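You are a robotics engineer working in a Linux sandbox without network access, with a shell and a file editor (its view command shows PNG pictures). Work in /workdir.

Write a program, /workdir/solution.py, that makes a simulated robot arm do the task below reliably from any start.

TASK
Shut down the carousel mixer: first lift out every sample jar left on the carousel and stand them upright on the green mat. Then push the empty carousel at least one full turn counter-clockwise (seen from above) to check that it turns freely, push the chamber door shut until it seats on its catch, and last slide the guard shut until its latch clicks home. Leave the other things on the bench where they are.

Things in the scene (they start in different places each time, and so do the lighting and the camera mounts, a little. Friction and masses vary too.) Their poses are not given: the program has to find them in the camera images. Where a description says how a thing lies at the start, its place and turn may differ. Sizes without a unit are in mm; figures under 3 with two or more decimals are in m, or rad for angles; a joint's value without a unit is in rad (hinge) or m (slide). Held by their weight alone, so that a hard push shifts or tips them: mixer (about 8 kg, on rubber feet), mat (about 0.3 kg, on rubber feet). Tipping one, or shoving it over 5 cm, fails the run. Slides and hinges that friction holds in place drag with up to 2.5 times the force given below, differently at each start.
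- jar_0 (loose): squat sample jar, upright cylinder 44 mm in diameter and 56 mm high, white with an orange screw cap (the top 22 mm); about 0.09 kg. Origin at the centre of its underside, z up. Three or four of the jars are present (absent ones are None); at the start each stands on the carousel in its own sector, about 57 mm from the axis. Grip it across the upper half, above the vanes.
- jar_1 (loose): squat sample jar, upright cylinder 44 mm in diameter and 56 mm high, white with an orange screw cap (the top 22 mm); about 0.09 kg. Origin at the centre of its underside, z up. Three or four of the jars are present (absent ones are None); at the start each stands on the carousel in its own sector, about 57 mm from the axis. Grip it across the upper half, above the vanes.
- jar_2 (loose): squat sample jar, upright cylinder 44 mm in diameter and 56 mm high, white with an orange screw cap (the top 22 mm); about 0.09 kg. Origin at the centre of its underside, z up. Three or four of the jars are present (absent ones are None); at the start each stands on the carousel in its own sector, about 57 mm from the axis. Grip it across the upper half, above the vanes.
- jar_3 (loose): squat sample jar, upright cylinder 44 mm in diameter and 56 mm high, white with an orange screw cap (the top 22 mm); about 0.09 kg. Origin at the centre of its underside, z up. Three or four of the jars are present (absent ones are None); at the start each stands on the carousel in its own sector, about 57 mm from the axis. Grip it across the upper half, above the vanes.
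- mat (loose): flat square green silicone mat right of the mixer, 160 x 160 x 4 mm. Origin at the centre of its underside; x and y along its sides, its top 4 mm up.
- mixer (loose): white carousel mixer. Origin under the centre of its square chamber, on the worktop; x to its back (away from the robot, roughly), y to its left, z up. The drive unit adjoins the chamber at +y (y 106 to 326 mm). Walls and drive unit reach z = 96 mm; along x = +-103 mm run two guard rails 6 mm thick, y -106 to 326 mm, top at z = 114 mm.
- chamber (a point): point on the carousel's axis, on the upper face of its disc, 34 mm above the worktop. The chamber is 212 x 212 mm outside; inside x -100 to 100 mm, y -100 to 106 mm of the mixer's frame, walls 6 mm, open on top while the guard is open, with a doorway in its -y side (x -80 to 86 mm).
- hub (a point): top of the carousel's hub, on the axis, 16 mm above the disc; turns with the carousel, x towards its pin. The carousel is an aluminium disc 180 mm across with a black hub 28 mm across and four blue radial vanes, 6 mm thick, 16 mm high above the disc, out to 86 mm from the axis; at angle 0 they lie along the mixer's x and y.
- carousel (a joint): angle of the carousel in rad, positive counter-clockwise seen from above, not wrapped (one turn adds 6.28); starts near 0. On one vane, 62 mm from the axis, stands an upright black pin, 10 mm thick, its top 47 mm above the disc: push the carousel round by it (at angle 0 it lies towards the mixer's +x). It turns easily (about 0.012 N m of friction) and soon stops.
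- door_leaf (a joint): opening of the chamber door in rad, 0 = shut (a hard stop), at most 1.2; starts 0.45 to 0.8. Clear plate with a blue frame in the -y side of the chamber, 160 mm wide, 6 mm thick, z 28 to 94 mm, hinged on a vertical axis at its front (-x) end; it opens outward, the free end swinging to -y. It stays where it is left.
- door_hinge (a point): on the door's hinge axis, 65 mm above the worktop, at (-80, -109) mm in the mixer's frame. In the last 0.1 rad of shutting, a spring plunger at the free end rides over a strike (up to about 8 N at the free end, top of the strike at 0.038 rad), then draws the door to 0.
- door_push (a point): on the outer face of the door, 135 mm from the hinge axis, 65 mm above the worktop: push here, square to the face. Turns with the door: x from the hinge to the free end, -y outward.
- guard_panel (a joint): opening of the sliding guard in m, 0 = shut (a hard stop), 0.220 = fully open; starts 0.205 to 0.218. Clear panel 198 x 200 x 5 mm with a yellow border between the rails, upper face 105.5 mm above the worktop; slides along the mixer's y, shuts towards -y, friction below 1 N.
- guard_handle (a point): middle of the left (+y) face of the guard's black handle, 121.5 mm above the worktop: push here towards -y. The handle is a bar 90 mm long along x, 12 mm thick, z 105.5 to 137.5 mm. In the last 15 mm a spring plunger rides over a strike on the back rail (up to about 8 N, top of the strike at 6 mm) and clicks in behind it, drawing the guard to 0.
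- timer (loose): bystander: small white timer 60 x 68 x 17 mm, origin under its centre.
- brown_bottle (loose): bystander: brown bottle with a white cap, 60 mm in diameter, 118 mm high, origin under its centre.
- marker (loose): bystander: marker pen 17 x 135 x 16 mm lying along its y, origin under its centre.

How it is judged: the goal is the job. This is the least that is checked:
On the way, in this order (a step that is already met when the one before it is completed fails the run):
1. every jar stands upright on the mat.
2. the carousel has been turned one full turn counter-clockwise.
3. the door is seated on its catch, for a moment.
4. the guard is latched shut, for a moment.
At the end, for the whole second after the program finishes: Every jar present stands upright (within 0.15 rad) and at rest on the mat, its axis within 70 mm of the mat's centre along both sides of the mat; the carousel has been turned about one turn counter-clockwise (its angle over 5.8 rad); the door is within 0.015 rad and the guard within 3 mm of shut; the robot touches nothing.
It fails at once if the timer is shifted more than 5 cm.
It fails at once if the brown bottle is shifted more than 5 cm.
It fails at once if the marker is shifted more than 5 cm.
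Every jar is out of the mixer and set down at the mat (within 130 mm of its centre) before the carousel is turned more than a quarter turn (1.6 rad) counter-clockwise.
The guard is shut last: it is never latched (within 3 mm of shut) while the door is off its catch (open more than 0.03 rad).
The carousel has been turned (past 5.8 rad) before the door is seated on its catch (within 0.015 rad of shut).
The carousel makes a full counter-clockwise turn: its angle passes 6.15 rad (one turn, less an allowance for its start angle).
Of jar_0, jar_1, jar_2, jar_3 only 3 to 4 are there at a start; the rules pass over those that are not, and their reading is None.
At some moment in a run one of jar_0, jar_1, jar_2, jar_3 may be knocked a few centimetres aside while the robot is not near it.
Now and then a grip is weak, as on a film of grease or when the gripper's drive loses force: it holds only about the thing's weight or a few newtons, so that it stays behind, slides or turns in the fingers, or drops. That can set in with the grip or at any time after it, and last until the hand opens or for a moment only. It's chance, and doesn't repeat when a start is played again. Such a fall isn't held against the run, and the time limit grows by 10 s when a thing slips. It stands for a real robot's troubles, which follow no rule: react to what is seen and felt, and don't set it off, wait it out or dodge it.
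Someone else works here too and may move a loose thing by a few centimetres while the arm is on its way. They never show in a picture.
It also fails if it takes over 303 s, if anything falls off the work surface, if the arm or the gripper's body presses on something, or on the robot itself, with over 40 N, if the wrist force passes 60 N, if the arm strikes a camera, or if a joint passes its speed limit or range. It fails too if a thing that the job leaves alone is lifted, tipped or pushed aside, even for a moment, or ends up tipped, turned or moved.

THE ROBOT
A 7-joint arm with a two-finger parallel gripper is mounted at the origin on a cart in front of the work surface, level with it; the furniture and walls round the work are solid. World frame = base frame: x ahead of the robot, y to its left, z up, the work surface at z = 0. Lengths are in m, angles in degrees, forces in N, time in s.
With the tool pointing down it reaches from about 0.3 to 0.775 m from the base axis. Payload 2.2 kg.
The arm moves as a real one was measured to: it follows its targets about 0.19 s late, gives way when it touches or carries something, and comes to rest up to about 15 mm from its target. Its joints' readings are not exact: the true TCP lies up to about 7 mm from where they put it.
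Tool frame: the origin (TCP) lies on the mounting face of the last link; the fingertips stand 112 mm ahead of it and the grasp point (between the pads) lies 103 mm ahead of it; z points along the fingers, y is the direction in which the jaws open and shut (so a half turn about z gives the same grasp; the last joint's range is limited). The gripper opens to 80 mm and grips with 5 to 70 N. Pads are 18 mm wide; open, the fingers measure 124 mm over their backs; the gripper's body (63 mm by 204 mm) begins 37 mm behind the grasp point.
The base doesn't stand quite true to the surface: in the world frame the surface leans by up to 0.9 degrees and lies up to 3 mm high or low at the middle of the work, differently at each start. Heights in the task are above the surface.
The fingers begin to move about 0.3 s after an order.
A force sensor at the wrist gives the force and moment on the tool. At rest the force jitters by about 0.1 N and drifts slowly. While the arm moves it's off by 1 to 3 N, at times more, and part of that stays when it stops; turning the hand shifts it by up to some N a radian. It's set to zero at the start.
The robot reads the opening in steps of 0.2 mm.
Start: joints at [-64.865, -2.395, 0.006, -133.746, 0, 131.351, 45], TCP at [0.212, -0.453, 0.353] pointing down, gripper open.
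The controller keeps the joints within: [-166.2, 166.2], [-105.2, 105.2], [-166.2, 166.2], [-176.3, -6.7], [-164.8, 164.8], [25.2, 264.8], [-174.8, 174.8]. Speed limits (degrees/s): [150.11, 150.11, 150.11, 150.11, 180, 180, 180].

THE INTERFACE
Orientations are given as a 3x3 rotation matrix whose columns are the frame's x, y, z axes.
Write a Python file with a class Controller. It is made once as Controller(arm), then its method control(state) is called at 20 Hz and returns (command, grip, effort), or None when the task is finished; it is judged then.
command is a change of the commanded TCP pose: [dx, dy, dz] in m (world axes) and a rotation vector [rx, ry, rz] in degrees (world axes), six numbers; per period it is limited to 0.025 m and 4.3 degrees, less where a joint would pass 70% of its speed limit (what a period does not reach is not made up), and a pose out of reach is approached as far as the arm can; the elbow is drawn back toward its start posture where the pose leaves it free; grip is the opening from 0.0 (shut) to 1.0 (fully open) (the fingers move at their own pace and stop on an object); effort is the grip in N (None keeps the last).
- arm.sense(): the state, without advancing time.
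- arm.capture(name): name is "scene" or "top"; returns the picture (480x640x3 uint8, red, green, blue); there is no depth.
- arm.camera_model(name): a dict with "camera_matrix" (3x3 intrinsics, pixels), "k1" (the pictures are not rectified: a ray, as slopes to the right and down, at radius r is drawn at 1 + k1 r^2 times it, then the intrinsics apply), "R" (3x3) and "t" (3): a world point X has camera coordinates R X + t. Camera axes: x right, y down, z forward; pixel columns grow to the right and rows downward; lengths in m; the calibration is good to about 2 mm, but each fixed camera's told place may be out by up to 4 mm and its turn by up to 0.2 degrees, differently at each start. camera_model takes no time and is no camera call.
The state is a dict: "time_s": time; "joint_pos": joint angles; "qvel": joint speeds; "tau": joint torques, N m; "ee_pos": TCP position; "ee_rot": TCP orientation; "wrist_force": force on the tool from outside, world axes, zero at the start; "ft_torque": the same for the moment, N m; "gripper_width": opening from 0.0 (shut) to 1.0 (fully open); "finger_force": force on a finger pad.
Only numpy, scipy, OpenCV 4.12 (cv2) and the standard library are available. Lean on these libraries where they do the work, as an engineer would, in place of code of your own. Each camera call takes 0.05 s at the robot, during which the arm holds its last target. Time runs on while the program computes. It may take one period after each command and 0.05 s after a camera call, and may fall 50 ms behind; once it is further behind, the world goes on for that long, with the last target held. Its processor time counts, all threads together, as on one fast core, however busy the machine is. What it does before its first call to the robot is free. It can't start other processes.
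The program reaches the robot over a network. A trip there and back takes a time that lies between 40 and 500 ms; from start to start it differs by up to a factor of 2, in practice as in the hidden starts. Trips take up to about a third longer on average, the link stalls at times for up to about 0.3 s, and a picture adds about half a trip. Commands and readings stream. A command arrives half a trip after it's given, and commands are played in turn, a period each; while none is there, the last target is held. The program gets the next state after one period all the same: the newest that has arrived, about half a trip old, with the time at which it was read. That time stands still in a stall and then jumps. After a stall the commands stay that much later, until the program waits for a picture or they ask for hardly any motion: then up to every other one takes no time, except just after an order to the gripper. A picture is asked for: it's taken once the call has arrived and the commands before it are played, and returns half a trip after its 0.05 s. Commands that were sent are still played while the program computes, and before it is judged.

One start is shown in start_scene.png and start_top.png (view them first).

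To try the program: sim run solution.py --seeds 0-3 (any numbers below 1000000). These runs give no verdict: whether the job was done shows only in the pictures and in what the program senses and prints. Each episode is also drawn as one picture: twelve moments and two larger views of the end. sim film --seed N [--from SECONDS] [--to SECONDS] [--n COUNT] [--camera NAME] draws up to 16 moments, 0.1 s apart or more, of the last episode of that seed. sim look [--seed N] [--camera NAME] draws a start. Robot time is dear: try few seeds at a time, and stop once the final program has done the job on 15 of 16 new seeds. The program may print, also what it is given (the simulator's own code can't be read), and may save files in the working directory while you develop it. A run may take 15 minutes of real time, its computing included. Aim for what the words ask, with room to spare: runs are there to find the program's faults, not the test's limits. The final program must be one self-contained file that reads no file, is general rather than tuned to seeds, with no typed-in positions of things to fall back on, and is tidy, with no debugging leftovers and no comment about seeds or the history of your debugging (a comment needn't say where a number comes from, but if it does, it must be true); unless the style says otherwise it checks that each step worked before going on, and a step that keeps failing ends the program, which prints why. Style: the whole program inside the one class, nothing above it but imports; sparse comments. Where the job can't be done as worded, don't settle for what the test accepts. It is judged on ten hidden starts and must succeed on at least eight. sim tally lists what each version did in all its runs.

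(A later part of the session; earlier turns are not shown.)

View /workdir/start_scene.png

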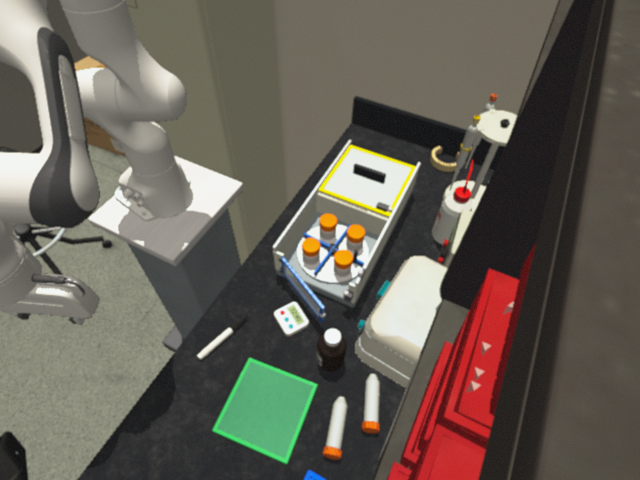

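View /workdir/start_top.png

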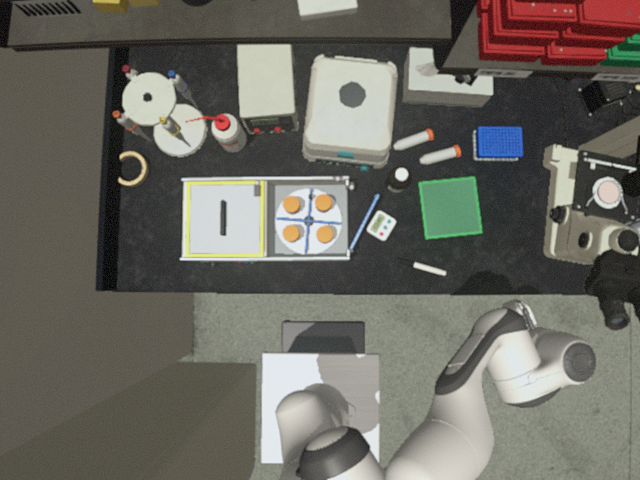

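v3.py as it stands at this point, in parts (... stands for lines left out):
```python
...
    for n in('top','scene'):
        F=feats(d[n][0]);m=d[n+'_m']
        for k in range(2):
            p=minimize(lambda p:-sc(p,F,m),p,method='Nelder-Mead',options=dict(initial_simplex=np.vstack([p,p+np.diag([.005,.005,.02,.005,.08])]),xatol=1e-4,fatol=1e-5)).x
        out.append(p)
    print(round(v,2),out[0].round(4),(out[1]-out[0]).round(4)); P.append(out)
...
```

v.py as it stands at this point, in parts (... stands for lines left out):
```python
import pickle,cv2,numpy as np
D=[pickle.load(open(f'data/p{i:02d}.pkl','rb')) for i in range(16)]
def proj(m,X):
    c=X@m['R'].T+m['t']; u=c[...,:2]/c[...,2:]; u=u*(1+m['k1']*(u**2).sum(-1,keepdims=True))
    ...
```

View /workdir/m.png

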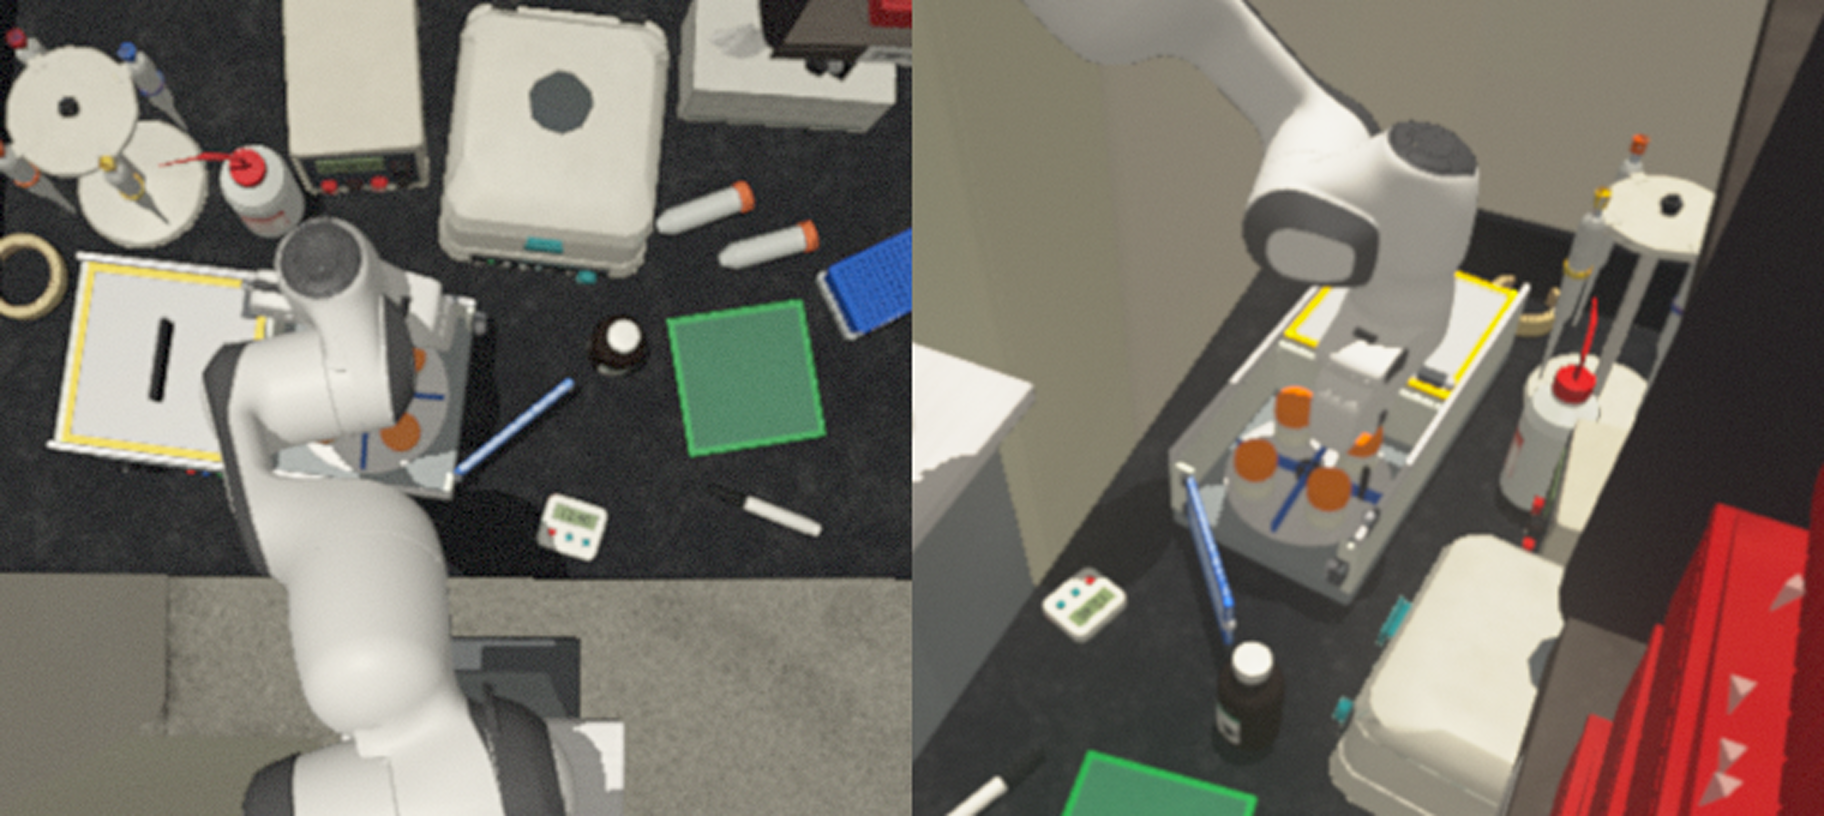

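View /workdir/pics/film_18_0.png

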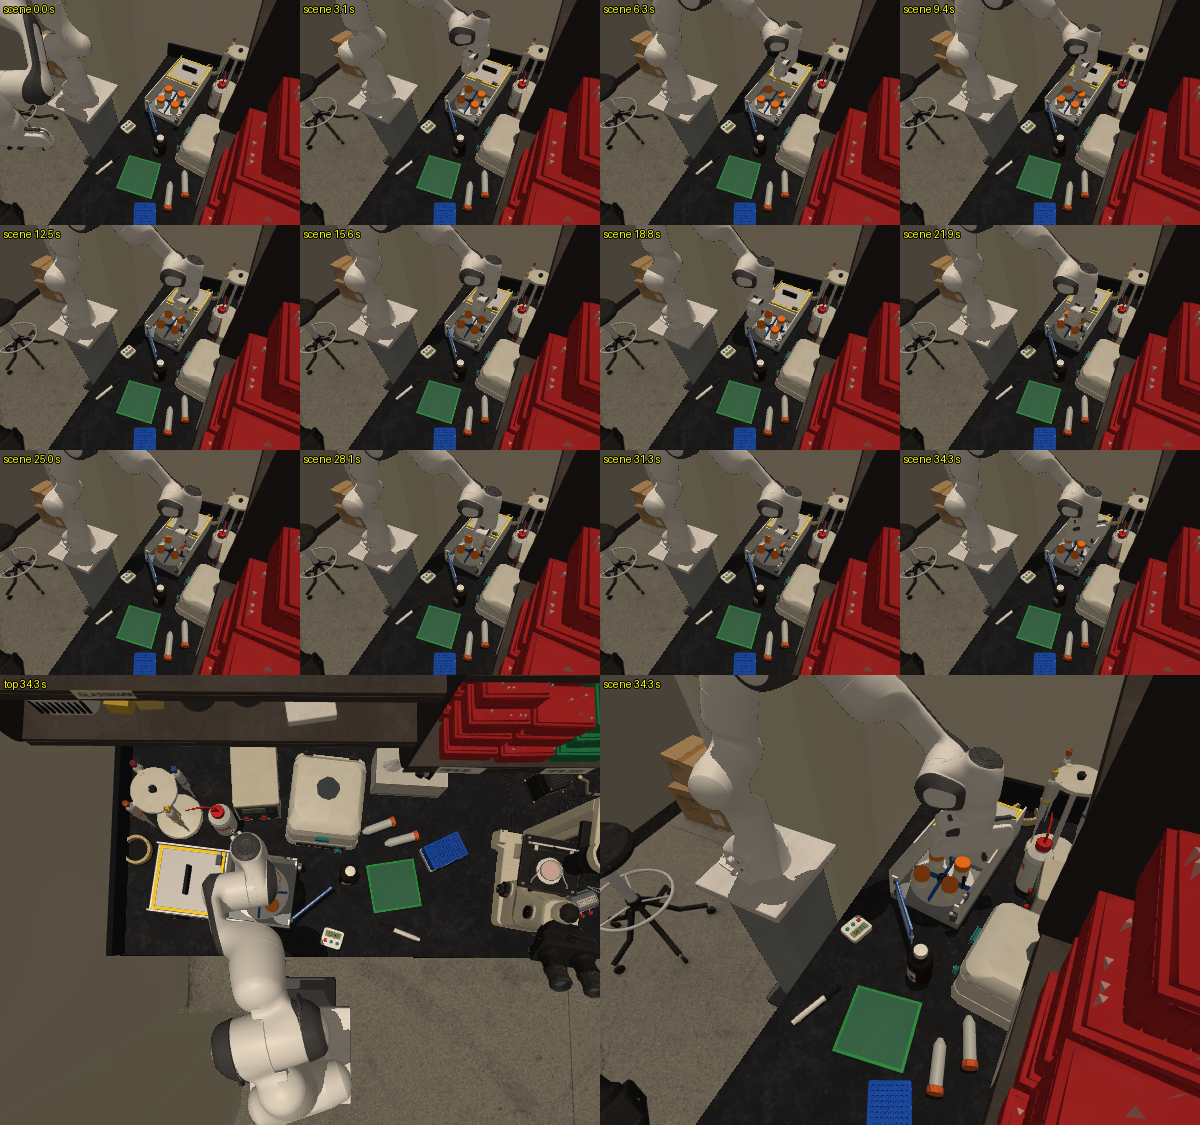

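```bash
cd /workdir; cat > solution.py <<'E'
from collections import Counter, deque
from types import SimpleNamespace

import cv2
import numpy as np
from scipy.ndimage import map_coordinates
from scipy.optimize import least_squares, minimize
from scipy.spatial.transform import Rotation


class Controller:
    """Shuts down the carousel mixer: look, do the next unfinished step, look again.

    Things are located in the top camera's frame, with z above the worktop; touching the
    mixer ties that frame to the arm's. A hand pose is the grasp point and the angles
    (yaw of the jaw axis, lean about the jaw axis, roll). Units are m, rad, N and s.
    """

    DT = 0.05
    LAG = 8                      # periods between a command and its reading
    GRASP, TIP = 0.103, 0.009    # TCP to grasp point, grasp point to fingertips
    PAD = 0.009                  # half width of a finger
    OPEN, SPAN, EFFORT = 0.070, 0.080, 45.0
    TRAVEL = 0.195               # grasp point height at which a held jar clears everything
    LOOKOUT = (0.31, -0.17, 0.22)            # hand out of both cameras' way
    BENCH = (0.31, 0.79, -0.66, 0.58)        # x and y ranges searched
    UP = np.array([0.0, 0.0, 1.0])

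    JAR_R, JAR_H, CAP_H = 0.022, 0.056, 0.022
    DISC_Z, VANE_Z, PIN_Z, PIN_R = 0.034, 0.050, 0.081, 0.062
    DOOR_Z, PANEL_Z, RAIL_Z, MAT_Z, BOTTLE_Z = 0.094, 0.1055, 0.114, 0.004, 0.118
    HINGE = np.array([-0.080, -0.109, 0.0])

    class Retry(Exception):
        """This attempt at a step went wrong."""

    class Failure(Exception):
        """The job cannot be finished."""

    def __init__(self, arm):
        self.arm = arm
        self.cameras = {name: dict(arm.camera_model(name)) for name in ("top", "scene")}
        self.offset, self.slope = np.zeros(3), np.zeros(2)
        self.opening, self.holding = self.SPAN, False
        self.carousel = 0.0
        self.readings, self.targets = deque(maxlen=4), deque(maxlen=self.LAG + 4)
        self.job = self.run()

    def control(self, state):
        self.state = state
        self.hand = state["ee_pos"] + self.GRASP * state["ee_rot"][:, 2]
        self.fresh = not self.readings or state["time_s"] > self.readings[-1][0]
        if self.fresh:
            self.readings.append((state["time_s"], self.hand, np.array(state["wrist_force"])))
        try:
            next(self.job)
        except StopIteration:
            return None
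        except self.Failure as reason:
            print(f"Stopped: {reason}")
            return None
        return self.servo(), self.opening / self.SPAN, self.EFFORT

    # ---- the job ----

    def run(self):
        self.take_over()
        self.first_survey()
        full_turn = max(self.carousel, 0.0) + 2 * np.pi
        calibrated, attempts = False, Counter()
        while True:
            astray = [jar for jar in self.jars if not self.on_mat(jar)]
            if not calibrated:
                name, allowed, step = "locating the mixer by touch", 3, self.calibrate()
            elif astray:
                name, allowed, step = "moving the jars", 11, self.move_jar(astray)
            elif self.carousel < full_turn + 0.1:
                name, allowed, step = "turning the carousel", 5, self.turn_carousel(full_turn + 0.35)
            elif self.door > 0.03:
                name, allowed, step = "shutting the door", 3, self.shut_door(attempts["shutting the door"])
            elif self.guard > 0.004:
                name, allowed, step = "shutting the guard", 3, self.shut_guard(attempts["shutting the guard"])
            else:
                print("Done: jars on the mat, carousel turned, door and guard shut.")
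                return
            if attempts[name] == allowed:
                raise self.Failure(f"{name} has not worked in {allowed} attempts")
            attempts[name] += 1
            mixer, finished = self.mixer, True
            try:
                yield from step
            except self.Retry as reason:
                print(f"{self.state['time_s']:.0f} s, {name}: {reason}")
                finished = False
                yield from self.yield_to_contact()
            yield from self.withdraw()
            yield from self.survey_patiently()
            if not calibrated:
                calibrated = finished and np.linalg.norm((self.mixer - mixer)[:2]) < 0.003

    def calibrate(self):
        """Touch the guard, the chamber's left wall and the rails with the shut fingers."""
        self.opening = 0.0
        self.offset, self.slope = np.zeros(3), np.zeros(2)
        along_x, along_y = self.upright(self.mixer[2]), self.mixer[2] + np.pi / 2
        ex, ey = self.rot(self.mixer[2])[:, 0], self.rot(self.mixer[2])[:, 1]

        tops = [self.on_mixer([0.0, 0.145, self.PANEL_Z + self.TIP])]
        yield from self.travel(tops[0], along_x)
        felt = [(yield from self.touch(tops[0], -self.UP, 0.022))]
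        self.offset[2] = felt[0][2] - tops[0][2]

        wall = self.on_mixer([0.0, 0.106 - self.PAD, 0.089 + self.TIP])
        yield from self.travel(wall - 0.020 * ey, along_x, 0.135)
        self.offset += ey * (((yield from self.touch(wall, ey, 0.020)) - self.to_arm(wall)) @ ey)

        rail = self.on_mixer([-0.100 + self.PAD, -0.045, 0.105 + self.TIP])
        yield from self.travel(rail + 0.020 * ex, self.upright(along_y), 0.135)
        self.offset += ex * (((yield from self.touch(rail, -ex, 0.020)) - self.to_arm(rail)) @ ex)

        for x in (-0.103, 0.103):
            tops.append(self.on_mixer([x, -0.045, self.RAIL_Z + self.TIP]))
            yield from self.travel(tops[-1], self.angles, 0.138)
            felt.append((yield from self.touch(tops[-1], -self.UP, 0.015)))
        tops, felt = np.array(tops), np.array(felt)
        plane = np.linalg.solve(np.c_[tops[:, :2], np.ones(3)], felt[:, 2] - tops[:, 2])
        if np.linalg.norm(plane[:2]) > 0.04:
            raise self.Retry("the heights felt do not fit a level mixer")
        self.slope, self.offset[2] = plane[:2], plane[2]

    def move_jar(self, astray):
        plans = [(self.plan_grasp(jar), jar) for jar in astray]
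        grasp, jar = max(plans, key=lambda plan: (round(min(plan[0].room, 0.006), 3), -plan[1].cap[1]))
        if grasp.room < -0.012:
            raise self.Retry("there is no room for the hand at the jar")
        others = [other for other in self.jars if other is not jar]
        yield from self.pick(jar, grasp)
        if self.in_chamber(jar.cap):
            # Pass beside the bottle, and look at the mat once more from there.
            halt = [min(self.mat[0], self.bottle[0] - 0.085), self.mat[1] + 0.18, self.TRAVEL]
            yield from self.move(self.to_arm(halt), self.angles, 0.25)
            self.refresh_mat(others)
        yield from self.place(self.plan_release(jar, grasp, others))

    def pick(self, jar, grasp):
        self.opening = self.OPEN
        yield from self.travel(grasp.point, grasp.angles)
        yield from self.wait(0.3)
        if jar.upright:
            cap, fill = self.track_cap(self.look("scene"), jar.cap)
            if fill > 0.85 and np.linalg.norm(cap - jar.cap) > 0.008:
                raise self.Retry("the jar has been moved")
        goal = self.to_arm(grasp.point)
        gap = jar.cap[2] + (0.011 if jar.upright else 0.025) + self.TIP + 0.014 - grasp.point[2]
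        yield from self.move(goal + gap * self.UP, self.angles, 0.12, limit=10.0)
        yield from self.settle()
        if (yield from self.advance(-self.UP, gap, 0.035, 4.5)):
            if self.hand[2] - goal[2] > 0.008:
                raise self.Retry("the hand met something on the way down")
            self.set_target(self.hand)
        else:
            yield from self.settle(0.002, 1.0)
        self.opening = 0.0
        yield from self.wait(1.0)
        for _ in range(30):
            if self.state["finger_force"] > 0.5 * self.EFFORT:
                break
            yield
        if abs(self.width() - 2 * self.JAR_R) > 0.004:
            self.opening = self.OPEN
            yield from self.wait(1.0)
            raise self.Retry("the fingers did not close on the jar")
        self.holding = True
        yield from self.rise(self.TRAVEL, 0.12)

    def place(self, release):
        yield from self.travel(release.point, release.angles, speed=0.25)
        goal = self.to_arm(release.point)
        yield from self.wait(0.3)
        yield from self.move(goal + 0.026 * self.UP, self.angles, 0.14, limit=10.0)
        yield from self.settle(0.003, 1.0)
        if (yield from self.advance(-self.UP, 0.046, 0.025, 3.5)):
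            if self.hand[2] - goal[2] > 0.024:
                raise self.Retry("the jar met something on the way down")
        self.set_target(self.hand)
        self.holding, self.opening = False, self.OPEN - 0.004
        yield from self.wait(1.0)

    def turn_carousel(self, goal):
        """Push the pin round by less than a turn, so that the next look can count the angle."""
        sweep = min(goal - self.carousel, 3.6)
        start, end = self.carousel - 0.55, self.carousel + sweep - 0.23
        ey = self.rot(self.mixer[2])[:, 1]

        def pusher(angle):
            return self.on_mixer([self.PIN_R * np.cos(angle), self.PIN_R * np.sin(angle), 0.069 + self.TIP])

        # The hand's body runs between the rails, rolled so that it clears the guard's latch.
        angles = self.upright(self.mixer[2] + np.pi / 2)
        angles[2] = -0.10 * np.sign(self.rot(angles[0])[:, 0] @ ey)
        self.opening = 0.0
        yield from self.travel(pusher(start), angles)
        yield from self.lower(pusher(start), 0.028)
        yield from self.follow(lambda u: (self.to_arm(pusher(start + u * (end - start))), angles),
                               (end - start) * self.PIN_R / 0.034, limit=10.0)
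        yield from self.wait(0.4)
        self.carousel += sweep / 2
        yield from self.move(self.to_arm(pusher(end - 0.15)), angles, 0.04)

    def shut_door(self, attempt):
        def pusher(opening, gap):
            return self.on_mixer(self.HINGE + self.rot(-opening) @ [0.130, -0.013 - gap, 0.076 + self.TIP])

        start, end = self.door, min(self.door, 0.12)
        path = np.array([pusher(angle, 0.022) for angle in np.linspace(start, 0.0, 8)])
        turns = np.radians(np.arange(-90, 90, 15))
        obstacles = self.obstacles(self.jars, door=False)
        room = [self.clearance(path, (self.mixer[2] + np.pi / 2 + turn, 0, 0), 0.0, obstacles).min()
                for turn in turns]
        turn = turns[np.argmax(np.minimum(room, 0.02) - 0.002 * np.abs(turns))]
        angles = self.upright(self.mixer[2] + np.pi / 2 + turn)
        self.opening = 0.0
        yield from self.travel(path[0], angles)
        yield from self.lower(path[0], 0.034)
        yield from self.follow(lambda u: (self.to_arm(pusher(start + u * (end - start), 0.022 * (1 - u))), angles),
                               0.6 + (start - end) * 0.130 / 0.06, limit=15.0)
        yield from self.press(self.rot(self.mixer[2])[:, 1], 15.0 + 4.0 * attempt)

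    def shut_guard(self, attempt):
        def pusher(opening):
            return self.on_mixer([0.0, opening + 0.006 + self.PAD, 0.118 + self.TIP])

        start = pusher(self.guard + 0.018)
        self.opening = 0.0
        yield from self.travel(start, self.upright(self.mixer[2]))
        yield from self.lower(start, 0.034)
        yield from self.move(self.to_arm(pusher(0.022)), self.angles, 0.07, limit=15.0)
        yield from self.press(-self.rot(self.mixer[2])[:, 1], 14.0 + 4.0 * attempt)

    def withdraw(self):
        if self.holding:
            yield from self.put_down()
        yield from self.rise(self.TRAVEL, 0.15)
        yaw = self.angles[0] + np.arctan2(self.LOOKOUT[1], self.LOOKOUT[0]) - np.arctan2(self.point[1], self.point[0])
        yaw = self.angles[0] if abs(self.wrist_angle(self.angles[0], self.LOOKOUT)) < 2.4 else yaw
        yield from self.move(np.array(self.LOOKOUT), np.array([yaw, 0.0, 0.0]), 0.35)
        yield from self.wait(0.3)

    def put_down(self):
        """After an interrupted placing, set the held jar on a spot that is now seen to be free."""
        self.holding = False
        yield from self.rise(self.TRAVEL, 0.12)
        halt = [min(self.mat[0], self.bottle[0] - 0.085), self.mat[1] + 0.18, self.TRAVEL]
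        yield from self.move(self.to_arm(halt), self.angles, 0.25)
        jar, grasp, others = self.carried
        self.refresh_mat(others)
        try:
            yield from self.place(self.plan_release(jar, grasp, others))
        except self.Retry as reason:
            raise self.Failure(f"the held jar cannot be set down: {reason}")

    # ---- motion ----

    def take_over(self):
        rotation = self.state["ee_rot"]
        self.sent = (np.array(self.state["ee_pos"]), np.array(rotation))
        yaw = np.arctan2(rotation[1, 1], rotation[0, 1])
        expected = self.wrist_angle(0.0, self.hand) - np.radians(self.state["joint_pos"][6])
        self.angles = np.array([expected + self.wrap(yaw - expected), 0.0, 0.0])
        self.trim, self.trim_turn = np.zeros(3), np.zeros(3)
        self.set_target(self.hand)

    def set_target(self, point):
        self.point = np.array(point)
        self.targets.extend([np.r_[self.point, self.angles]] * self.targets.maxlen)

    def servo(self):
        """Command the target plus an integral trim against the joints' friction."""
        self.targets.append(np.r_[self.point, self.angles])
        due, change = self.targets[3], self.targets[6] - self.targets[0]
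        step = np.linalg.norm(change[:3])
        if self.fresh and step < 0.045 and np.abs(change[3:]).max() < 0.05:
            error = due[:3] - self.hand
            if step > 1e-4:
                error -= change[:3] * (error @ change[:3]) / step ** 2
            self.trim = np.clip(self.trim + 1.6 * self.DT * np.clip(error, -0.006, 0.006), -0.02, 0.02)
            turn = Rotation.from_matrix(self.orientation(due[3:]) @ self.state["ee_rot"].T).as_rotvec()
            self.trim_turn = np.clip(self.trim_turn + 1.0 * self.DT * np.clip(turn, -0.02, 0.02), -0.04, 0.04)
        rotation = Rotation.from_rotvec(self.trim_turn).as_matrix() @ self.orientation(self.angles)
        tcp = self.point + self.trim - self.GRASP * rotation[:, 2]
        shift, turn = tcp - self.sent[0], Rotation.from_matrix(rotation @ self.sent[1].T).as_rotvec(degrees=True)
        shift *= 0.024 / max(np.linalg.norm(shift), 0.024)
        turn *= 4.2 / max(np.linalg.norm(turn), 4.2)
        self.sent = (self.sent[0] + shift, Rotation.from_rotvec(turn, degrees=True).as_matrix() @ self.sent[1])
        return np.r_[shift, turn]

    def tick(self):
        yield
        if self.holding and self.width() < 2 * self.JAR_R - 0.012:
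            self.holding = False
            raise self.Retry("the jar slipped out of the fingers")

    def wait(self, seconds):
        for _ in range(round(seconds / self.DT)):
            yield from self.tick()

    def follow(self, path, seconds, limit=25.0):
        """Run along path(0..1) with ramped speed; give up if the wrist force changes by the limit."""
        count = max(int(np.ceil(seconds / self.DT)), 1)
        ramp = np.hanning(11)[1:-1]
        progress = np.cumsum(np.convolve(np.ones(count), ramp))
        rest = self.force()
        for u in progress / progress[-1]:
            self.point, self.angles = path(u)
            yield from self.tick()
            if np.linalg.norm(self.force() - rest) > limit:
                raise self.Retry("the hand met unexpected resistance")

    def move(self, point, angles, speed, limit=25.0):
        origin, heading = self.point, self.angles
        seconds = max(np.linalg.norm(point - origin) / speed, np.abs(angles - heading).max() / 1.1)
        yield from self.follow(lambda u: (origin + u * (point - origin), heading + u * (angles - heading)),
                               seconds, limit)

    def rise(self, height, speed):
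        climb = height + self.to_arm([*self.point[:2], 0.0])[2] - self.point[2]
        if climb > 0.003:
            yield from self.move(self.point + climb * self.UP, self.angles, speed)

    def travel(self, point, angles, height=TRAVEL, speed=0.35):
        yield from self.rise(height, 0.12)
        yield from self.move(self.to_arm([point[0], point[1], height]), angles, speed)

    def settle(self, tolerance=0.0015, timeout=2.0):
        yield from self.wait(0.4)
        for _ in range(round(timeout / self.DT)):
            if np.linalg.norm(self.hand - self.point) < tolerance:
                return
            yield from self.tick()

    def advance(self, direction, distance, speed, threshold):
        """Creep until the hand is held up by more than the threshold force; tell whether it was."""
        origin, rest = self.point, self.force()
        for count in range(1, int(distance / speed / self.DT) + self.LAG):
            self.point = origin + direction * min(count * speed * self.DT, distance)
            yield from self.tick()
            (then, before, _), (now, here, _) = self.readings[0], self.readings[-1]
            stalled = (here - before) @ direction < 0.4 * speed * (now - then)
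            resistance = (rest - self.force()) @ direction
            if resistance > threshold + (0.0 if stalled else 6.0):
                return True
        return False

    def touch(self, expected, direction, margin):
        """Feel for a surface near the expected point and return the grasp point at contact."""
        start = self.to_arm(expected) - margin * direction
        yield from self.move(start, self.angles, 0.12, limit=10.0)
        yield from self.settle(0.003, 1.0)
        if not (yield from self.advance(direction, 2 * margin + 0.01, 0.022, 4.0)):
            raise self.Retry("nothing was felt where the mixer is seen")
        contact = self.hand
        yield from self.move(contact - 0.008 * direction, self.angles, 0.08)
        return contact

    def lower(self, point, gap):
        yield from self.move(self.to_arm(point) + gap * self.UP, self.angles, 0.14, limit=10.0)
        yield from self.settle(0.002)
        if (yield from self.advance(-self.UP, gap, 0.035, 4.5)):
            raise self.Retry("the hand met something on the way down")
        yield from self.settle(0.002, 0.6)

    def press(self, direction, threshold):
        """Push over a catch and against the stop behind it, then back off."""
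        yield from self.wait(0.3)
        stopped = yield from self.advance(direction, 0.080, 0.020, threshold)
        if not stopped:
            raise self.Retry("the stop was not felt")
        yield from self.move(self.hand - 0.015 * direction, self.angles, 0.06, limit=40.0)

    def yield_to_contact(self):
        held, self.holding = self.holding, False
        yield from self.wait(0.4)
        self.set_target(self.hand)
        yield from self.wait(0.4)
        self.holding = held and self.width() > 2 * self.JAR_R - 0.012

    def width(self):
        return self.state["gripper_width"] * self.SPAN

    def force(self):
        return np.mean([reading[2] for reading in self.readings][-2:], axis=0)

    # ---- geometry and planning ----

    @staticmethod
    def rot(yaw):
        return np.array([[np.cos(yaw), -np.sin(yaw), 0.0], [np.sin(yaw), np.cos(yaw), 0.0], [0.0, 0.0, 1.0]])

    @staticmethod
    def wrap(angle, period=2 * np.pi):
        return (angle + period / 2) % period - period / 2

    def orientation(self, angles):
        down = np.array([[0.0, 1.0, 0.0], [1.0, 0.0, 0.0], [0.0, 0.0, -1.0]])
        return self.rot(angles[0]) @ down @ Rotation.from_euler("YX", angles[1:]).as_matrix()

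    @staticmethod
    def wrist_angle(yaw, point):
        """The last joint's angle with the hand pointing down."""
        return np.arctan2(point[1], point[0]) - yaw - np.pi / 4

    def upright(self, yaw, point=None):
        """Hand down with its jaw axis along yaw, by the nearer half turn that the wrist allows."""
        point = self.mixer if point is None else point
        options = [yaw + k * np.pi for k in range(-3, 4) if abs(self.wrist_angle(yaw + k * np.pi, point)) < 2.2]
        return np.array([min(options, key=lambda option: abs(option - self.angles[0])), 0.0, 0.0])

    def to_arm(self, point):
        point = np.asarray(point, float)
        return point + self.offset + self.UP * (self.slope @ point[:2])

    def place_in(self, frame, points):
        return np.asarray(points) @ self.rot(frame[2]).T + [frame[0], frame[1], 0.0]

    def relative_to(self, frame, points):
        return (np.asarray(points) - [frame[0], frame[1], 0.0]) @ self.rot(frame[2])

    def on_mixer(self, points):
        return self.place_in(self.mixer, points)

    def in_chamber(self, point):
        return np.abs(self.relative_to(self.mixer, point)[:2]).max() < 0.103

    def on_mat(self, jar):
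        return jar.upright and np.abs(self.relative_to(self.mat, jar.cap)[:2]).max() < 0.059

    def support(self, point):
        if self.in_chamber(point):
            return self.DISC_Z
        return self.MAT_Z if np.abs(self.relative_to(self.mat, point)[:2]).max() < 0.08 else 0.0

    def obstacles(self, jars, door=True):
        """Rounded boxes standing on the worktop: x, y, yaw, half sizes, corner radius, top."""
        pin = self.rot(self.carousel) @ [self.PIN_R, 0, 0]
        leaf = self.HINGE + self.rot(-self.door) @ [0.083, 0, 0]
        parts = [(-0.103, 0.110, 0, 0.003, 0.216, 0, self.RAIL_Z), (0.103, 0.110, 0, 0.003, 0.216, 0, self.RAIL_Z),
                 (0, 0.216, 0, 0.100, 0.110, 0, self.PANEL_Z),
                 (0, self.guard, 0, 0.045, 0.006, 0, 0.1375),                # handle
                 (0.079, self.guard - 0.083, 0, 0.020, 0.008, 0, 0.117),     # guard's plunger
                 (0.103, -0.078, 0, 0, 0, 0.008, 0.118),                     # its strike
                 (-0.090, -0.106, 0, 0.012, 0.006, 0, 0.096), (0.093, -0.110, 0, 0.010, 0.010, 0, 0.096),
                 (0, 0, self.carousel, 0.086, 0.003, 0, self.VANE_Z), (0, 0, self.carousel, 0.003, 0.086, 0, self.VANE_Z),
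                 (0, 0, 0, 0.106, 0.106, 0, self.DISC_Z), (pin[0], pin[1], 0, 0, 0, 0.005, self.PIN_Z)]
        if door:
            parts.append((leaf[0], leaf[1], -self.door, 0.083, 0.003, 0, self.DOOR_Z))
        boxes = [(*self.on_mixer([x, y, 0])[:2], self.mixer[2] + yaw, *rest) for x, y, yaw, *rest in parts]
        boxes.append((*self.bottle[:2], 0, 0, 0, 0.033, self.BOTTLE_Z + 0.002))
        for jar in jars:
            middle = jar.cap - jar.axis * (self.JAR_H - self.CAP_H) / 2
            shape = (0, 0, self.JAR_R) if jar.upright else (0.030, self.JAR_R, 0)
            boxes.append((*middle[:2], np.arctan2(jar.axis[1], jar.axis[0]), *shape,
                          jar.cap[2] + (self.CAP_H / 2 if jar.upright else self.JAR_R)))
        return boxes + self.clutter

    def hand_points(self, opening):
        """Outline of fingers, body and wrist in the tool frame, from the grasp point."""
        fingers = [(x, side * (opening / 2 + y), z) for side in (-1, 1) for x in (-0.010, 0.010)
                   for z, back in ((self.TIP, 0.012), (-0.008, 0.017), (-0.025, 0.022)) for y in (0, back)]
        body = [(x, y, -0.037) for x in (-0.0315, 0, 0.0315) for y in np.linspace(-0.102, 0.102, 21)]
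        body += [(x, y, -0.095) for x in (-0.0315, 0.0315) for y in np.linspace(-0.102, 0.102, 7)]
        wrist = [(r * np.cos(a), r * np.sin(a), z) for r, z in ((0.05, -0.13), (0.09, -0.20), (0.09, -0.28))
                 for a in np.arange(8) * np.pi / 4]
        return np.array(fingers + body + wrist)

    def distance(self, points, boxes):
        """Least distance of each set of points from the boxes; heights are known better, so count more."""
        x, y, z = np.moveaxis(points.astype(np.float32), -1, 0)
        least = np.full(x.shape[:-1], 0.05)
        for bx, by, yaw, half_x, half_y, radius, top in np.array(boxes, np.float32):
            cos, sin = np.cos(yaw), np.sin(yaw)
            u = np.abs((x - bx) * cos + (y - by) * sin) - half_x
            v = np.abs((y - by) * cos - (x - bx) * sin) - half_y
            flat = np.hypot(np.maximum(u, 0), np.maximum(v, 0)) + np.minimum(np.maximum(u, v), 0) - radius
            least = np.minimum(least, np.maximum(flat - 0.004, 2 * (z - top)).min(-1))
        return least

    def clearance(self, points, angles, opening, boxes):
        outline = self.hand_points(opening) @ self.orientation(angles).T
        return self.distance(np.asarray(points)[:, None] + outline, boxes)

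    def plan_grasp(self, jar):
        """The deepest grasp that leaves room; a fallen jar is taken with the hand leaning its way."""
        boxes = self.obstacles([other for other in self.jars if other is not jar])
        tilt, heading = np.arccos(jar.axis[2]), np.arctan2(jar.axis[1], jar.axis[0])
        options = []
        if tilt < 0.45:
            top = jar.cap[2] + self.CAP_H / 2
            points = np.array([[*jar.cap[:2], top - depth] for depth in (0.016, 0.012, 0.009, 0.007, 0.005, 0.003)])
            for yaw in np.arange(24) * np.pi / 24:
                angles = self.upright(yaw, jar.cap)
                cost = 0.0004 * abs(angles[0] - self.angles[0]) + 0.02 * tilt * abs(np.sin(yaw - heading))
                options.append((points, angles, 0.0, cost))
        else:
            points = jar.cap - 0.012 * jar.axis + np.outer([0.002, 0.007, 0.012, 0.017], self.UP)
            angles = self.upright(heading + np.pi / 2, jar.cap)
            sign = np.cos(angles[0] - heading - np.pi / 2)
            for lean in (tilt / 2, max(tilt - 0.88, 0.0), 0.0):
                rightable = tilt - lean < 0.89
                options.append((points, angles + [0, sign * lean, 0], sign * tilt if rightable else 0.0,
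                                0.0 if rightable else 0.010))
        best = None
        for points, angles, righting, cost in options:
            room = self.clearance(points, angles, self.OPEN, boxes)
            merit = np.minimum(room, 0.008) + 0.05 * room - 0.5 * (points[:, 2] - points[0, 2]) - cost
            k = np.argmax(merit)
            if best is None or merit[k] > best.merit:
                best = SimpleNamespace(point=points[k], angles=angles, righting=righting, room=room[k],
                                       merit=merit[k], stands=tilt < 0.45 or righting != 0.0)
        return best

    def plan_release(self, jar, grasp, others):
        """A spot on the mat, near the middle of a quarter of it, with room for jar and hand."""
        self.carried = (jar, grasp, others)
        boxes = self.obstacles(others)
        grid = np.array([(x, y, 0.0) for x in np.arange(-4, 5) * 0.012 for y in np.arange(-4, 5) * 0.012])
        spots = self.place_in(self.mat, grid)
        along = (grasp.point - jar.cap) @ jar.axis + self.JAR_H - self.CAP_H / 2
        height = along if grasp.stands else grasp.point[2] - jar.cap[2] + self.JAR_R
        radius = self.JAR_R if grasp.stands else 0.042
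        jar_room = self.distance((spots + 0.01 * self.UP)[:, None], [(*box[:5], box[5] + radius, 1.0) for box in boxes])
        detour = np.linalg.norm(np.abs(grid[:, :2]) - 0.036, axis=1)
        spots = spots + (self.MAT_Z + height) * self.UP
        boxes = [box for box in boxes if np.hypot(*(box[:2] - self.mat[:2])) < 0.32 + max(box[3:6])]
        lean = grasp.angles[1] - grasp.righting
        best = None
        for yaw in self.mat[2] + np.arange(-24, 12) * np.pi / 12:
            if abs(self.wrist_angle(yaw, self.mat)) > 2.2:
                continue
            angles = np.array([yaw, lean, 0.0])
            room = np.minimum(self.clearance(spots, angles, self.OPEN, boxes), jar_room)
            if not grasp.stands:
                side = np.sign(self.orientation(grasp.angles)[:, 0] @ jar.axis)
                room = np.minimum(room, self.clearance(spots, (yaw, -side * np.pi / 4, 0), self.OPEN, boxes) + 0.004)
            merit = np.minimum(room, 0.016) + 0.03 * room - 0.2 * detour - 0.001 * abs(yaw - self.angles[0])
            k = np.argmax(merit)
            if best is None or merit[k] > best.merit:
                best = SimpleNamespace(point=spots[k], angles=angles, merit=merit[k], room=room[k])
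        if best.room < 0.0:
            raise self.Failure("there is no free spot on the mat")
        return best

    # ---- vision ----

    def look(self, name):
        picture = cv2.GaussianBlur(self.arm.capture(name).astype(np.float32), (0, 0), 0.7)
        red, green, blue = cv2.split(picture)
        bright = np.maximum(np.maximum(red, green), blue)
        scale = bright + 30
        warm = (np.minimum(red, 1.6 * green) - blue) / scale
        orange = np.clip((warm - 0.17) / 0.16, 0, 1) * np.clip((bright - 60) / 20, 0, 1)
        return SimpleNamespace(camera=self.cameras[name], warm=warm, orange=orange, bright=bright / 255,
                               fine=cv2.resize(orange, None, fx=3, fy=3), blue=(blue - red) / scale,
                               green=(green - np.maximum(red, blue)) / scale,
                               white=np.minimum(np.minimum(red, green), blue) / 255)

    @staticmethod
    def project(camera, points):
        local = np.asarray(points) @ camera["R"].T + camera["t"]
        slopes = local[..., :2] / local[..., 2:]
        slopes = slopes * (1 + camera["k1"] * (slopes ** 2).sum(-1, keepdims=True))
        matrix = camera["camera_matrix"]
        return slopes * np.diag(matrix)[:2] + matrix[:2, 2]

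    @staticmethod
    def slide(camera, point, height):
        """The point at another height on the same line of sight."""
        eye = -camera["R"].T @ camera["t"]
        return eye + (point - eye) * (height - eye[2]) / (point[2] - eye[2])

    def sample(self, view, layer, points):
        pixels = self.project(view.camera, points)
        return map_coordinates(getattr(view, layer), [pixels[..., 1], pixels[..., 0]], order=1, mode="nearest")

    def plan_view(self, view, layer, height, cell):
        """The layer resampled on a level grid (rows along x), and the grid's points."""
        x, y = np.meshgrid(np.arange(*self.BENCH[:2], cell), np.arange(*self.BENCH[2:], cell), indexing="ij")
        points = np.dstack([x, y, np.full_like(x, height)])
        pixels = self.project(view.camera, points).astype(np.float32)
        return cv2.remap(getattr(view, layer), pixels, None, cv2.INTER_LINEAR), points

    @staticmethod
    def disc(radius):
        reach = np.arange(-int(radius), int(radius) + 1)
        return (np.hypot(*np.meshgrid(reach, reach)) <= radius).astype(np.float32)

    def disc_mean(self, image, radius):
        return cv2.filter2D(image, -1, self.disc(radius) / self.disc(radius).sum())

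    @staticmethod
    def maximise(score, start, steps):
        simplex = np.vstack([np.zeros(len(steps)), np.eye(len(steps))])
        result = minimize(lambda u: -score(start + u * steps), simplex[0], method="Nelder-Mead",
                          options={"initial_simplex": simplex, "xatol": 0.03, "fatol": np.inf, "maxfev": 400})
        return start + result.x * steps, -result.fun

    def first_survey(self):
        top, scene = self.look("top"), self.look("scene")
        self.find_mixer(top)
        self.mat = self.find_mat(top)
        if self.mat is None:
            raise self.Failure("the mat is not in sight")
        spots = self.cap_spots(top)
        self.decoys = [spot for spot in spots if not self.in_chamber(spot)]
        caps = [self.track_cap(top, self.slide(top.camera, spot, 0.079), 0.0)[0] for spot in spots if self.in_chamber(spot)]
        self.jar_count = len(caps)
        if self.jar_count not in (3, 4):
            raise self.Failure(f"{self.jar_count} jars are seen on the carousel, not three or four")
        self.align_scene(scene, caps)
        self.find_clutter(top)
        if not self.survey(top, scene):
            raise self.Failure("the two cameras disagree about the jars")

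    def survey_patiently(self):
        for _ in range(3):
            if self.survey(self.look("top"), self.look("scene")):
                return
            yield from self.move(self.point + [-0.03, -0.09, 0.04], self.angles, 0.2)
            yield from self.wait(0.5)
        raise self.Failure("a jar or the mat is no longer in sight")

    def survey(self, top, scene):
        self.find_mixer(top)
        self.find_bottle(top, scene)
        mat = self.find_mat(top)
        if mat is None:
            return False
        self.mat = mat
        spots = [spot for spot in self.cap_spots(top)
                 if all(np.linalg.norm(spot - decoy) > 0.018 for decoy in self.decoys)]
        jars = sorted((self.fit_jar(top, scene, spot) for spot in spots[:6]), key=lambda jar: -jar.fill)
        self.jars = [jar for jar in jars if jar.fill > 0.6][:self.jar_count]
        return len(self.jars) == self.jar_count

    def find_mixer(self, top):
        """Fit the guard's border, the vanes and the rails, then read off the pin and the door."""
        corners = 0.0945 * np.array([[-1, -1, 0], [1, -1, 0], [1, 1, 0], [-1, 1, 0]])
        border = np.linspace(corners, np.roll(corners, 1, 0), 20).reshape(-1, 3) + self.PANEL_Z * self.UP
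        vanes = np.vstack([np.outer(np.linspace(-0.08, 0.08, 24), axis) for axis in np.eye(3)[:2]]) + self.VANE_Z * self.UP
        rails = np.vstack([np.linspace([x, -0.06, self.RAIL_Z], [x, 0.32, self.RAIL_Z], 40) for x in (-0.103, 0.103)])

        warm, points = self.plan_view(top, "warm", self.PANEL_Z, 0.004)
        matches = []
        for yaw in np.arange(-0.4, 0.41, 0.04):
            template = np.zeros((71, 71), np.float32)
            outline = np.int32(np.round(35 + (corners @ self.rot(yaw).T)[:, 1::-1] / 0.004))
            cv2.polylines(template, [outline], True, 1.0, 2)
            padded = cv2.copyMakeBorder(warm, 35, 35, 35, 35, cv2.BORDER_CONSTANT)
            _, value, _, (column, row) = cv2.minMaxLoc(cv2.matchTemplate(padded, template, cv2.TM_CCOEFF))
            matches.append((value / template.sum(), *points[row, column, :2], yaw))
        strength, *panel = max(matches)
        if strength < 0.08:
            raise self.Failure("the mixer is not in sight")

        slides, turns = np.arange(-0.006, 0.23, 0.003), np.radians(np.arange(-45, 45, 3))
        crosses = np.array([vanes @ self.rot(turn).T for turn in turns])
        crosses = crosses[None] - slides[:, None, None, None] * [0, 1, 0]
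        fits = self.sample(top, "blue", self.place_in(panel, crosses)).mean(-1)
        i, j = np.unravel_index(fits.argmax(), fits.shape)

        def score(p):
            return (self.sample(top, "warm", self.place_in(p, border + [0, p[3], 0])).mean()
                    + self.sample(top, "blue", self.place_in(p, vanes @ self.rot(p[4]).T)).mean()
                    + 0.5 * self.sample(top, "white", self.place_in(p, rails)).mean())

        fit = np.r_[self.place_in(panel, [0, -slides[i], 0])[:2], panel[2], slides[i], turns[j]]
        for size in (1.0, 0.5):
            fit, _ = self.maximise(score, fit, size * np.array([0.003, 0.003, 0.015, 0.003, 0.05]))
        self.mixer, self.guard = fit[:3], fit[3]

        if self.guard > 0.19:
            quarters = fit[4] + np.arange(4) * np.pi / 2
            pin = np.linspace([self.PIN_R, 0, 0.065], [self.PIN_R, 0, self.PIN_Z], 4)
            light = [self.sample(top, "bright", self.on_mixer(pin @ self.rot(a).T)).mean() for a in quarters]
            self.carousel += self.wrap(quarters[np.argmin(light)] - self.carousel)

        openings = np.arange(-0.03, 1.25, 0.004)
        edge = np.linspace([0.04, 0, self.DOOR_Z], [0.15, 0, self.DOOR_Z], 30)
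        edges = np.array([edge @ self.rot(-opening).T for opening in openings]) + self.HINGE
        self.door = openings[self.sample(top, "blue", self.on_mixer(edges)).mean(-1).argmax()]

    def find_mat(self, view):
        green, points = self.plan_view(view, "green", self.MAT_Z, 0.002)
        mask = cv2.morphologyEx(np.uint8(green > 0.10), cv2.MORPH_OPEN, np.ones((3, 3), np.uint8))
        count, labels, stats, _ = cv2.connectedComponentsWithStats(cv2.dilate(mask, np.ones((5, 5), np.uint8)))
        if count < 2:
            return None
        cells = points[(labels == 1 + stats[1:, cv2.CC_STAT_AREA].argmax()) & (mask > 0)]
        centre, size, angle = cv2.minAreaRect(np.float32(1000 * cells[:, :2]))
        if np.abs(np.array(size) - 160).max() > 14:
            return None
        return np.array([centre[0] / 1000, centre[1] / 1000, self.wrap(np.radians(angle), np.pi / 2)])

    def find_bottle(self, top, scene):
        """A white cap on a dark body, at the same place for both cameras."""
        contrast = []
        for view in (top, scene):
            white, points = self.plan_view(view, "white", self.BOTTLE_Z, 0.003)
            contrast.append(1.4 * self.disc_mean(white, 4.5) - 1.8 * self.disc_mean(white, 10))
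        both = np.minimum(contrast[0], cv2.dilate(contrast[1], np.ones((5, 5), np.uint8)))
        self.bottle = points.reshape(-1, 3)[both.argmax()]

    def find_clutter(self, top):
        """Box in whatever else is on the bench; broad things are taken to be tall."""
        bright, points = self.plan_view(top, "bright", 0.02, 0.004)
        local = self.relative_to(self.mixer, points)
        known = (np.abs(local[..., 0]) < 0.135) & (np.abs(local[..., 1] - 0.12) < 0.26)
        known |= np.abs(self.relative_to(self.mat, points)[..., :2]).max(-1) < 0.088
        known |= np.linalg.norm((local - self.HINGE)[..., :2] - 0.09 * np.array([np.cos(self.door), -np.sin(self.door)]), axis=-1) < 0.02
        known |= cv2.dilate(np.uint8(self.plan_view(top, "blue", 0.02, 0.004)[0] > 0.2), np.ones((5, 5), np.uint8)).astype(bool) & (
            np.linalg.norm((local - self.HINGE)[..., :2], axis=-1) < 0.2)
        known |= points[..., 0] < self.BENCH[0] + 0.02
        mask = np.uint8((bright > np.quantile(bright, 0.25) + 0.22) & ~known)
        mask = cv2.morphologyEx(mask, cv2.MORPH_OPEN, np.ones((3, 3), np.uint8))
        count, labels = cv2.connectedComponents(mask)
        self.clutter = []
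        for label in range(1, count):
            centre, size, angle = cv2.minAreaRect(np.float32(1000 * points[labels == label][:, :2]))
            self.clutter.append((centre[0] / 1000, centre[1] / 1000, np.radians(angle), size[0] / 2000, size[1] / 2000,
                                 0.0, 0.35 if min(size) > 76 else 0.025))

    def align_scene(self, scene, caps):
        """Shift the scene camera so that it agrees with the top one on the caps and the mat."""
        camera = scene.camera
        shifts = [np.array([x, y, 0]) for x in np.arange(-5, 6) * 0.004 for y in np.arange(-5, 6) * 0.004]
        shift = max(shifts, key=lambda s: sum(self.cap_match(scene, cap + s, self.UP)[0] for cap in caps))
        pairs = [(cap, self.track_cap(scene, cap + shift, 0.0)[0]) for cap in caps]
        mat = self.find_mat(scene)
        if mat is not None:
            pairs += [([*self.mat[:2], self.MAT_Z], [*mat[:2], self.MAT_Z])] * 2
        true, seen = np.array(pairs).transpose(1, 0, 2)
        pixels = self.project(camera, seen)
        shift = least_squares(lambda s: np.r_[(self.project(camera, true + s) - pixels).ravel(), 40 * s], np.zeros(3)).x
        camera["t"] = camera["t"] + camera["R"] @ shift

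    def refresh_mat(self, jars):
        scene = self.look("scene")
        mat = self.find_mat(scene)
        if mat is not None and np.linalg.norm(mat[:2] - self.mat[:2]) > 0.006:
            self.mat = mat
        for jar in jars:
            if jar.upright and not self.in_chamber(jar.cap):
                cap, fill = self.track_cap(scene, jar.cap)
                if fill > 0.85 and np.linalg.norm(cap - jar.cap) > 0.006:
                    jar.cap = cap

    def cap_spots(self, top):
        """Orange patches big enough to be a cap, strongest first."""
        orange, points = self.plan_view(top, "orange", 0.06, 0.003)
        local = self.relative_to(self.mixer, points)
        orange[(np.abs(local[..., 0]) < 0.12) & (local[..., 1] > 0.108)] = 0
        if self.guard < 0.19:
            orange[(np.abs(local[..., 0]) < 0.12) & (local[..., 1] > -0.12)] = 0
        cover, spots = self.disc_mean(orange, 7.3), []
        while cover.max() > 0.3:
            spots.append(points.reshape(-1, 3)[cover.argmax()])
            cover[np.linalg.norm(points - spots[-1], axis=-1) < 0.036] = 0
        return spots

    def cap_match(self, view, cap, axis):
        """Orange minus other pixels inside the cap's visible outline, and the orange share."""
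        side = np.array([-axis[1], axis[0], 0.0]) if abs(axis[2]) < 0.999 else np.array([1.0, 0.0, 0.0])
        side /= np.linalg.norm(side)
        around = np.arange(20) * np.pi / 10
        rim = self.JAR_R * (np.outer(np.cos(around), side) + np.outer(np.sin(around), np.cross(axis, side)))
        levels = np.array([self.CAP_H / 2, -self.CAP_H / 2, self.CAP_H / 2 - self.JAR_H])
        rims = 3 * self.project(view.camera, cap + rim + levels[:, None, None] * axis) + 1
        low = np.clip(np.int32(rims[:2].min((0, 1))) - 1, 0, None)
        high = np.clip(np.int32(rims[:2].max((0, 1))) + 2, 0, None)
        patch = view.fine[low[1]:high[1], low[0]:high[0]]
        if patch.size == 0:
            return 0.0, 0.0
        mask = np.zeros(patch.shape, np.uint8)
        rims = np.int32(16 * (rims - low))
        cv2.fillConvexPoly(mask, cv2.convexHull(rims[:2].reshape(-1, 2)), 1, shift=4)
        if (-view.camera["R"].T @ view.camera["t"] - cap) @ axis < 0:
            cv2.fillConvexPoly(mask, cv2.convexHull(rims[1:].reshape(-1, 2)), 0, shift=4)
        share = cv2.mean(patch, mask)[0]
        return cv2.countNonZero(mask) * (2 * share - 1) / 9, share

    def track_cap(self, view, cap, reach=0.048):
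        """The upright cap that fits best near the given one, and its orange share."""
        def score(xy):
            return self.cap_match(view, np.r_[xy, cap[2]], self.UP)[0]

        start = cap[:2]
        if reach and self.cap_match(view, cap, self.UP)[1] < 0.85:
            steps = np.arange(-reach, reach + 0.001, 0.008)
            shifts = [np.array([x, y]) for x in steps for y in steps if np.hypot(x, y) <= reach]
            start = start + max(shifts, key=lambda shift: score(cap[:2] + shift))
        found = np.r_[self.maximise(score, start, np.full(2, 0.003))[0], cap[2]]
        return found, self.cap_match(view, found, self.UP)[1]

    def fit_jar(self, top, scene, spot):
        """A jar's cap centre and axis: standing if both views allow it, else tilted or lying."""
        def axis_of(heading, tilt):
            return np.array([np.cos(heading) * np.sin(tilt), np.sin(heading) * np.sin(tilt), np.cos(tilt)])

        def score(p):
            axis = axis_of(p[3], p[4])
            return self.cap_match(top, p[:3], axis)[0] + 0.5 * self.cap_match(scene, p[:3], axis)[0]

        floor = self.support(spot)
        cap, fill = self.track_cap(top, self.slide(top.camera, spot, floor + self.JAR_H - self.CAP_H / 2), 0.0)
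        standing = SimpleNamespace(cap=cap, axis=self.UP, upright=True, fill=fill)
        if fill > 0.9 and self.cap_match(scene, cap, self.UP)[1] > 0.88:
            return standing

        low = self.slide(top.camera, spot, floor + self.JAR_R)
        lying = []
        for heading in np.arange(6) * np.pi / 3:
            p, value = self.maximise(lambda q: score([q[0], q[1], low[2], q[2], np.pi / 2]),
                                     np.r_[low[:2], heading], np.array([0.004, 0.004, 0.3]))
            body = [p[0], p[1], low[2] + 0.01] - np.outer([0.022, 0.030, 0.038], axis_of(p[2], np.pi / 2))
            lying.append((value + 60 * self.sample(top, "white", body).mean(), value, [p[0], p[1], low[2], p[2], np.pi / 2]))
        fits = [(score(np.r_[cap, 0, 0]) * 1.10, None), (1.04 * max(lying)[1], max(lying)[2])]
        if floor == self.DISC_Z or max(fits[0][0], fits[1][0]) < 150:
            starts = [np.array(fits[1][1])] + [np.r_[cap, heading, 0.4] for heading in np.arange(3) * 2.1]
            for start in starts:
                p, value = self.maximise(score, start, np.array([0.004, 0.004, 0.008, 0.5, 0.3]))
                fits.append((value, p))
        p = max(fits, key=lambda fit: fit[0])[1]
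        if p is None:
            return standing
        axis = axis_of(p[3], p[4])
        return SimpleNamespace(cap=np.array(p[:3]), axis=axis, upright=False,
                               fill=self.cap_match(top, np.array(p[:3]), axis)[1])
E
cat > off.py <<'E'
import pickle,time,numpy as np,cv2
from solution import Controller
np.set_printoptions(precision=4,suppress=True,linewidth=200)
class A:
    def __init__(s,d): s.d=d
    def capture(s,n): return s.d[n][0]
    def camera_model(s,n): return s.d[n+'_m']
ims=[]
for i in range(16):
    d=pickle.load(open(f'data/p{i:02d}.pkl','rb'));c=Controller(A(d));c.state=d['st'];c.hand=d['st']['ee_pos'];c.take_over()
    t=time.process_time();c.first_survey();t1=time.process_time()
    top,sc=c.look('top'),c.look('scene');c.survey(top,sc);t2=time.process_time()
    G=[c.plan_grasp(j) for j in c.jars];t3=time.process_time()
    r=c.plan_release(c.jars[0],G[0],c.jars[1:]);t4=time.process_time()
    print(i,c.mixer,'g %.4f c %.3f d %.3f'%(c.guard,c.carousel,c.door),c.mat,c.bottle[:2],'T %.2f %.2f %.2f %.2f'%(t1-t,t2-t1,t3-t2,t4-t3),len(c.decoys),'scene mat',(c.find_mat(sc)-c.mat))
    for j,g in zip(c.jars,G): print('    ',j.upright,c.relative_to(c.mixer,j.cap),'%.2f %.2f'%(j.fill,c.cap_match(sc,j.cap,c.UP)[1]),(c.track_cap(sc,j.cap)[0]-j.cap)[:2]*1e3,'z %.3f yaw %.0f room %.4f'%(g.point[2],np.degrees(g.angles[0]-c.mixer[2]),g.room))
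    im,P=c.plan_view(top,'bright',.02,.002);im=cv2.cvtColor(np.uint8(im*255),cv2.COLOR_GRAY2BGR)
    for x,y,a,hx,hy,rr,tp in c.obstacles(c.jars):
        q=c.place_in((x,y,a),np.array([[1,1,0],[1,-1,0],[-1,-1,0],[-1,1,0]])*[hx+rr,hy+rr,0])
        cv2.polylines(im,[np.int32((q[:,1::-1]-[c.BENCH[2],c.BENCH[0]])/.002)],True,(0,0,255) if tp>.3 else (0,255,0))
    ims.append(im[::-1,::-1])
cv2.imwrite('m.png',np.vstack([np.hstack(ims[i:i+3]) for i in range(0,15,3)]))
E
OMP_NUM_THREADS=1 python3 off.py
```

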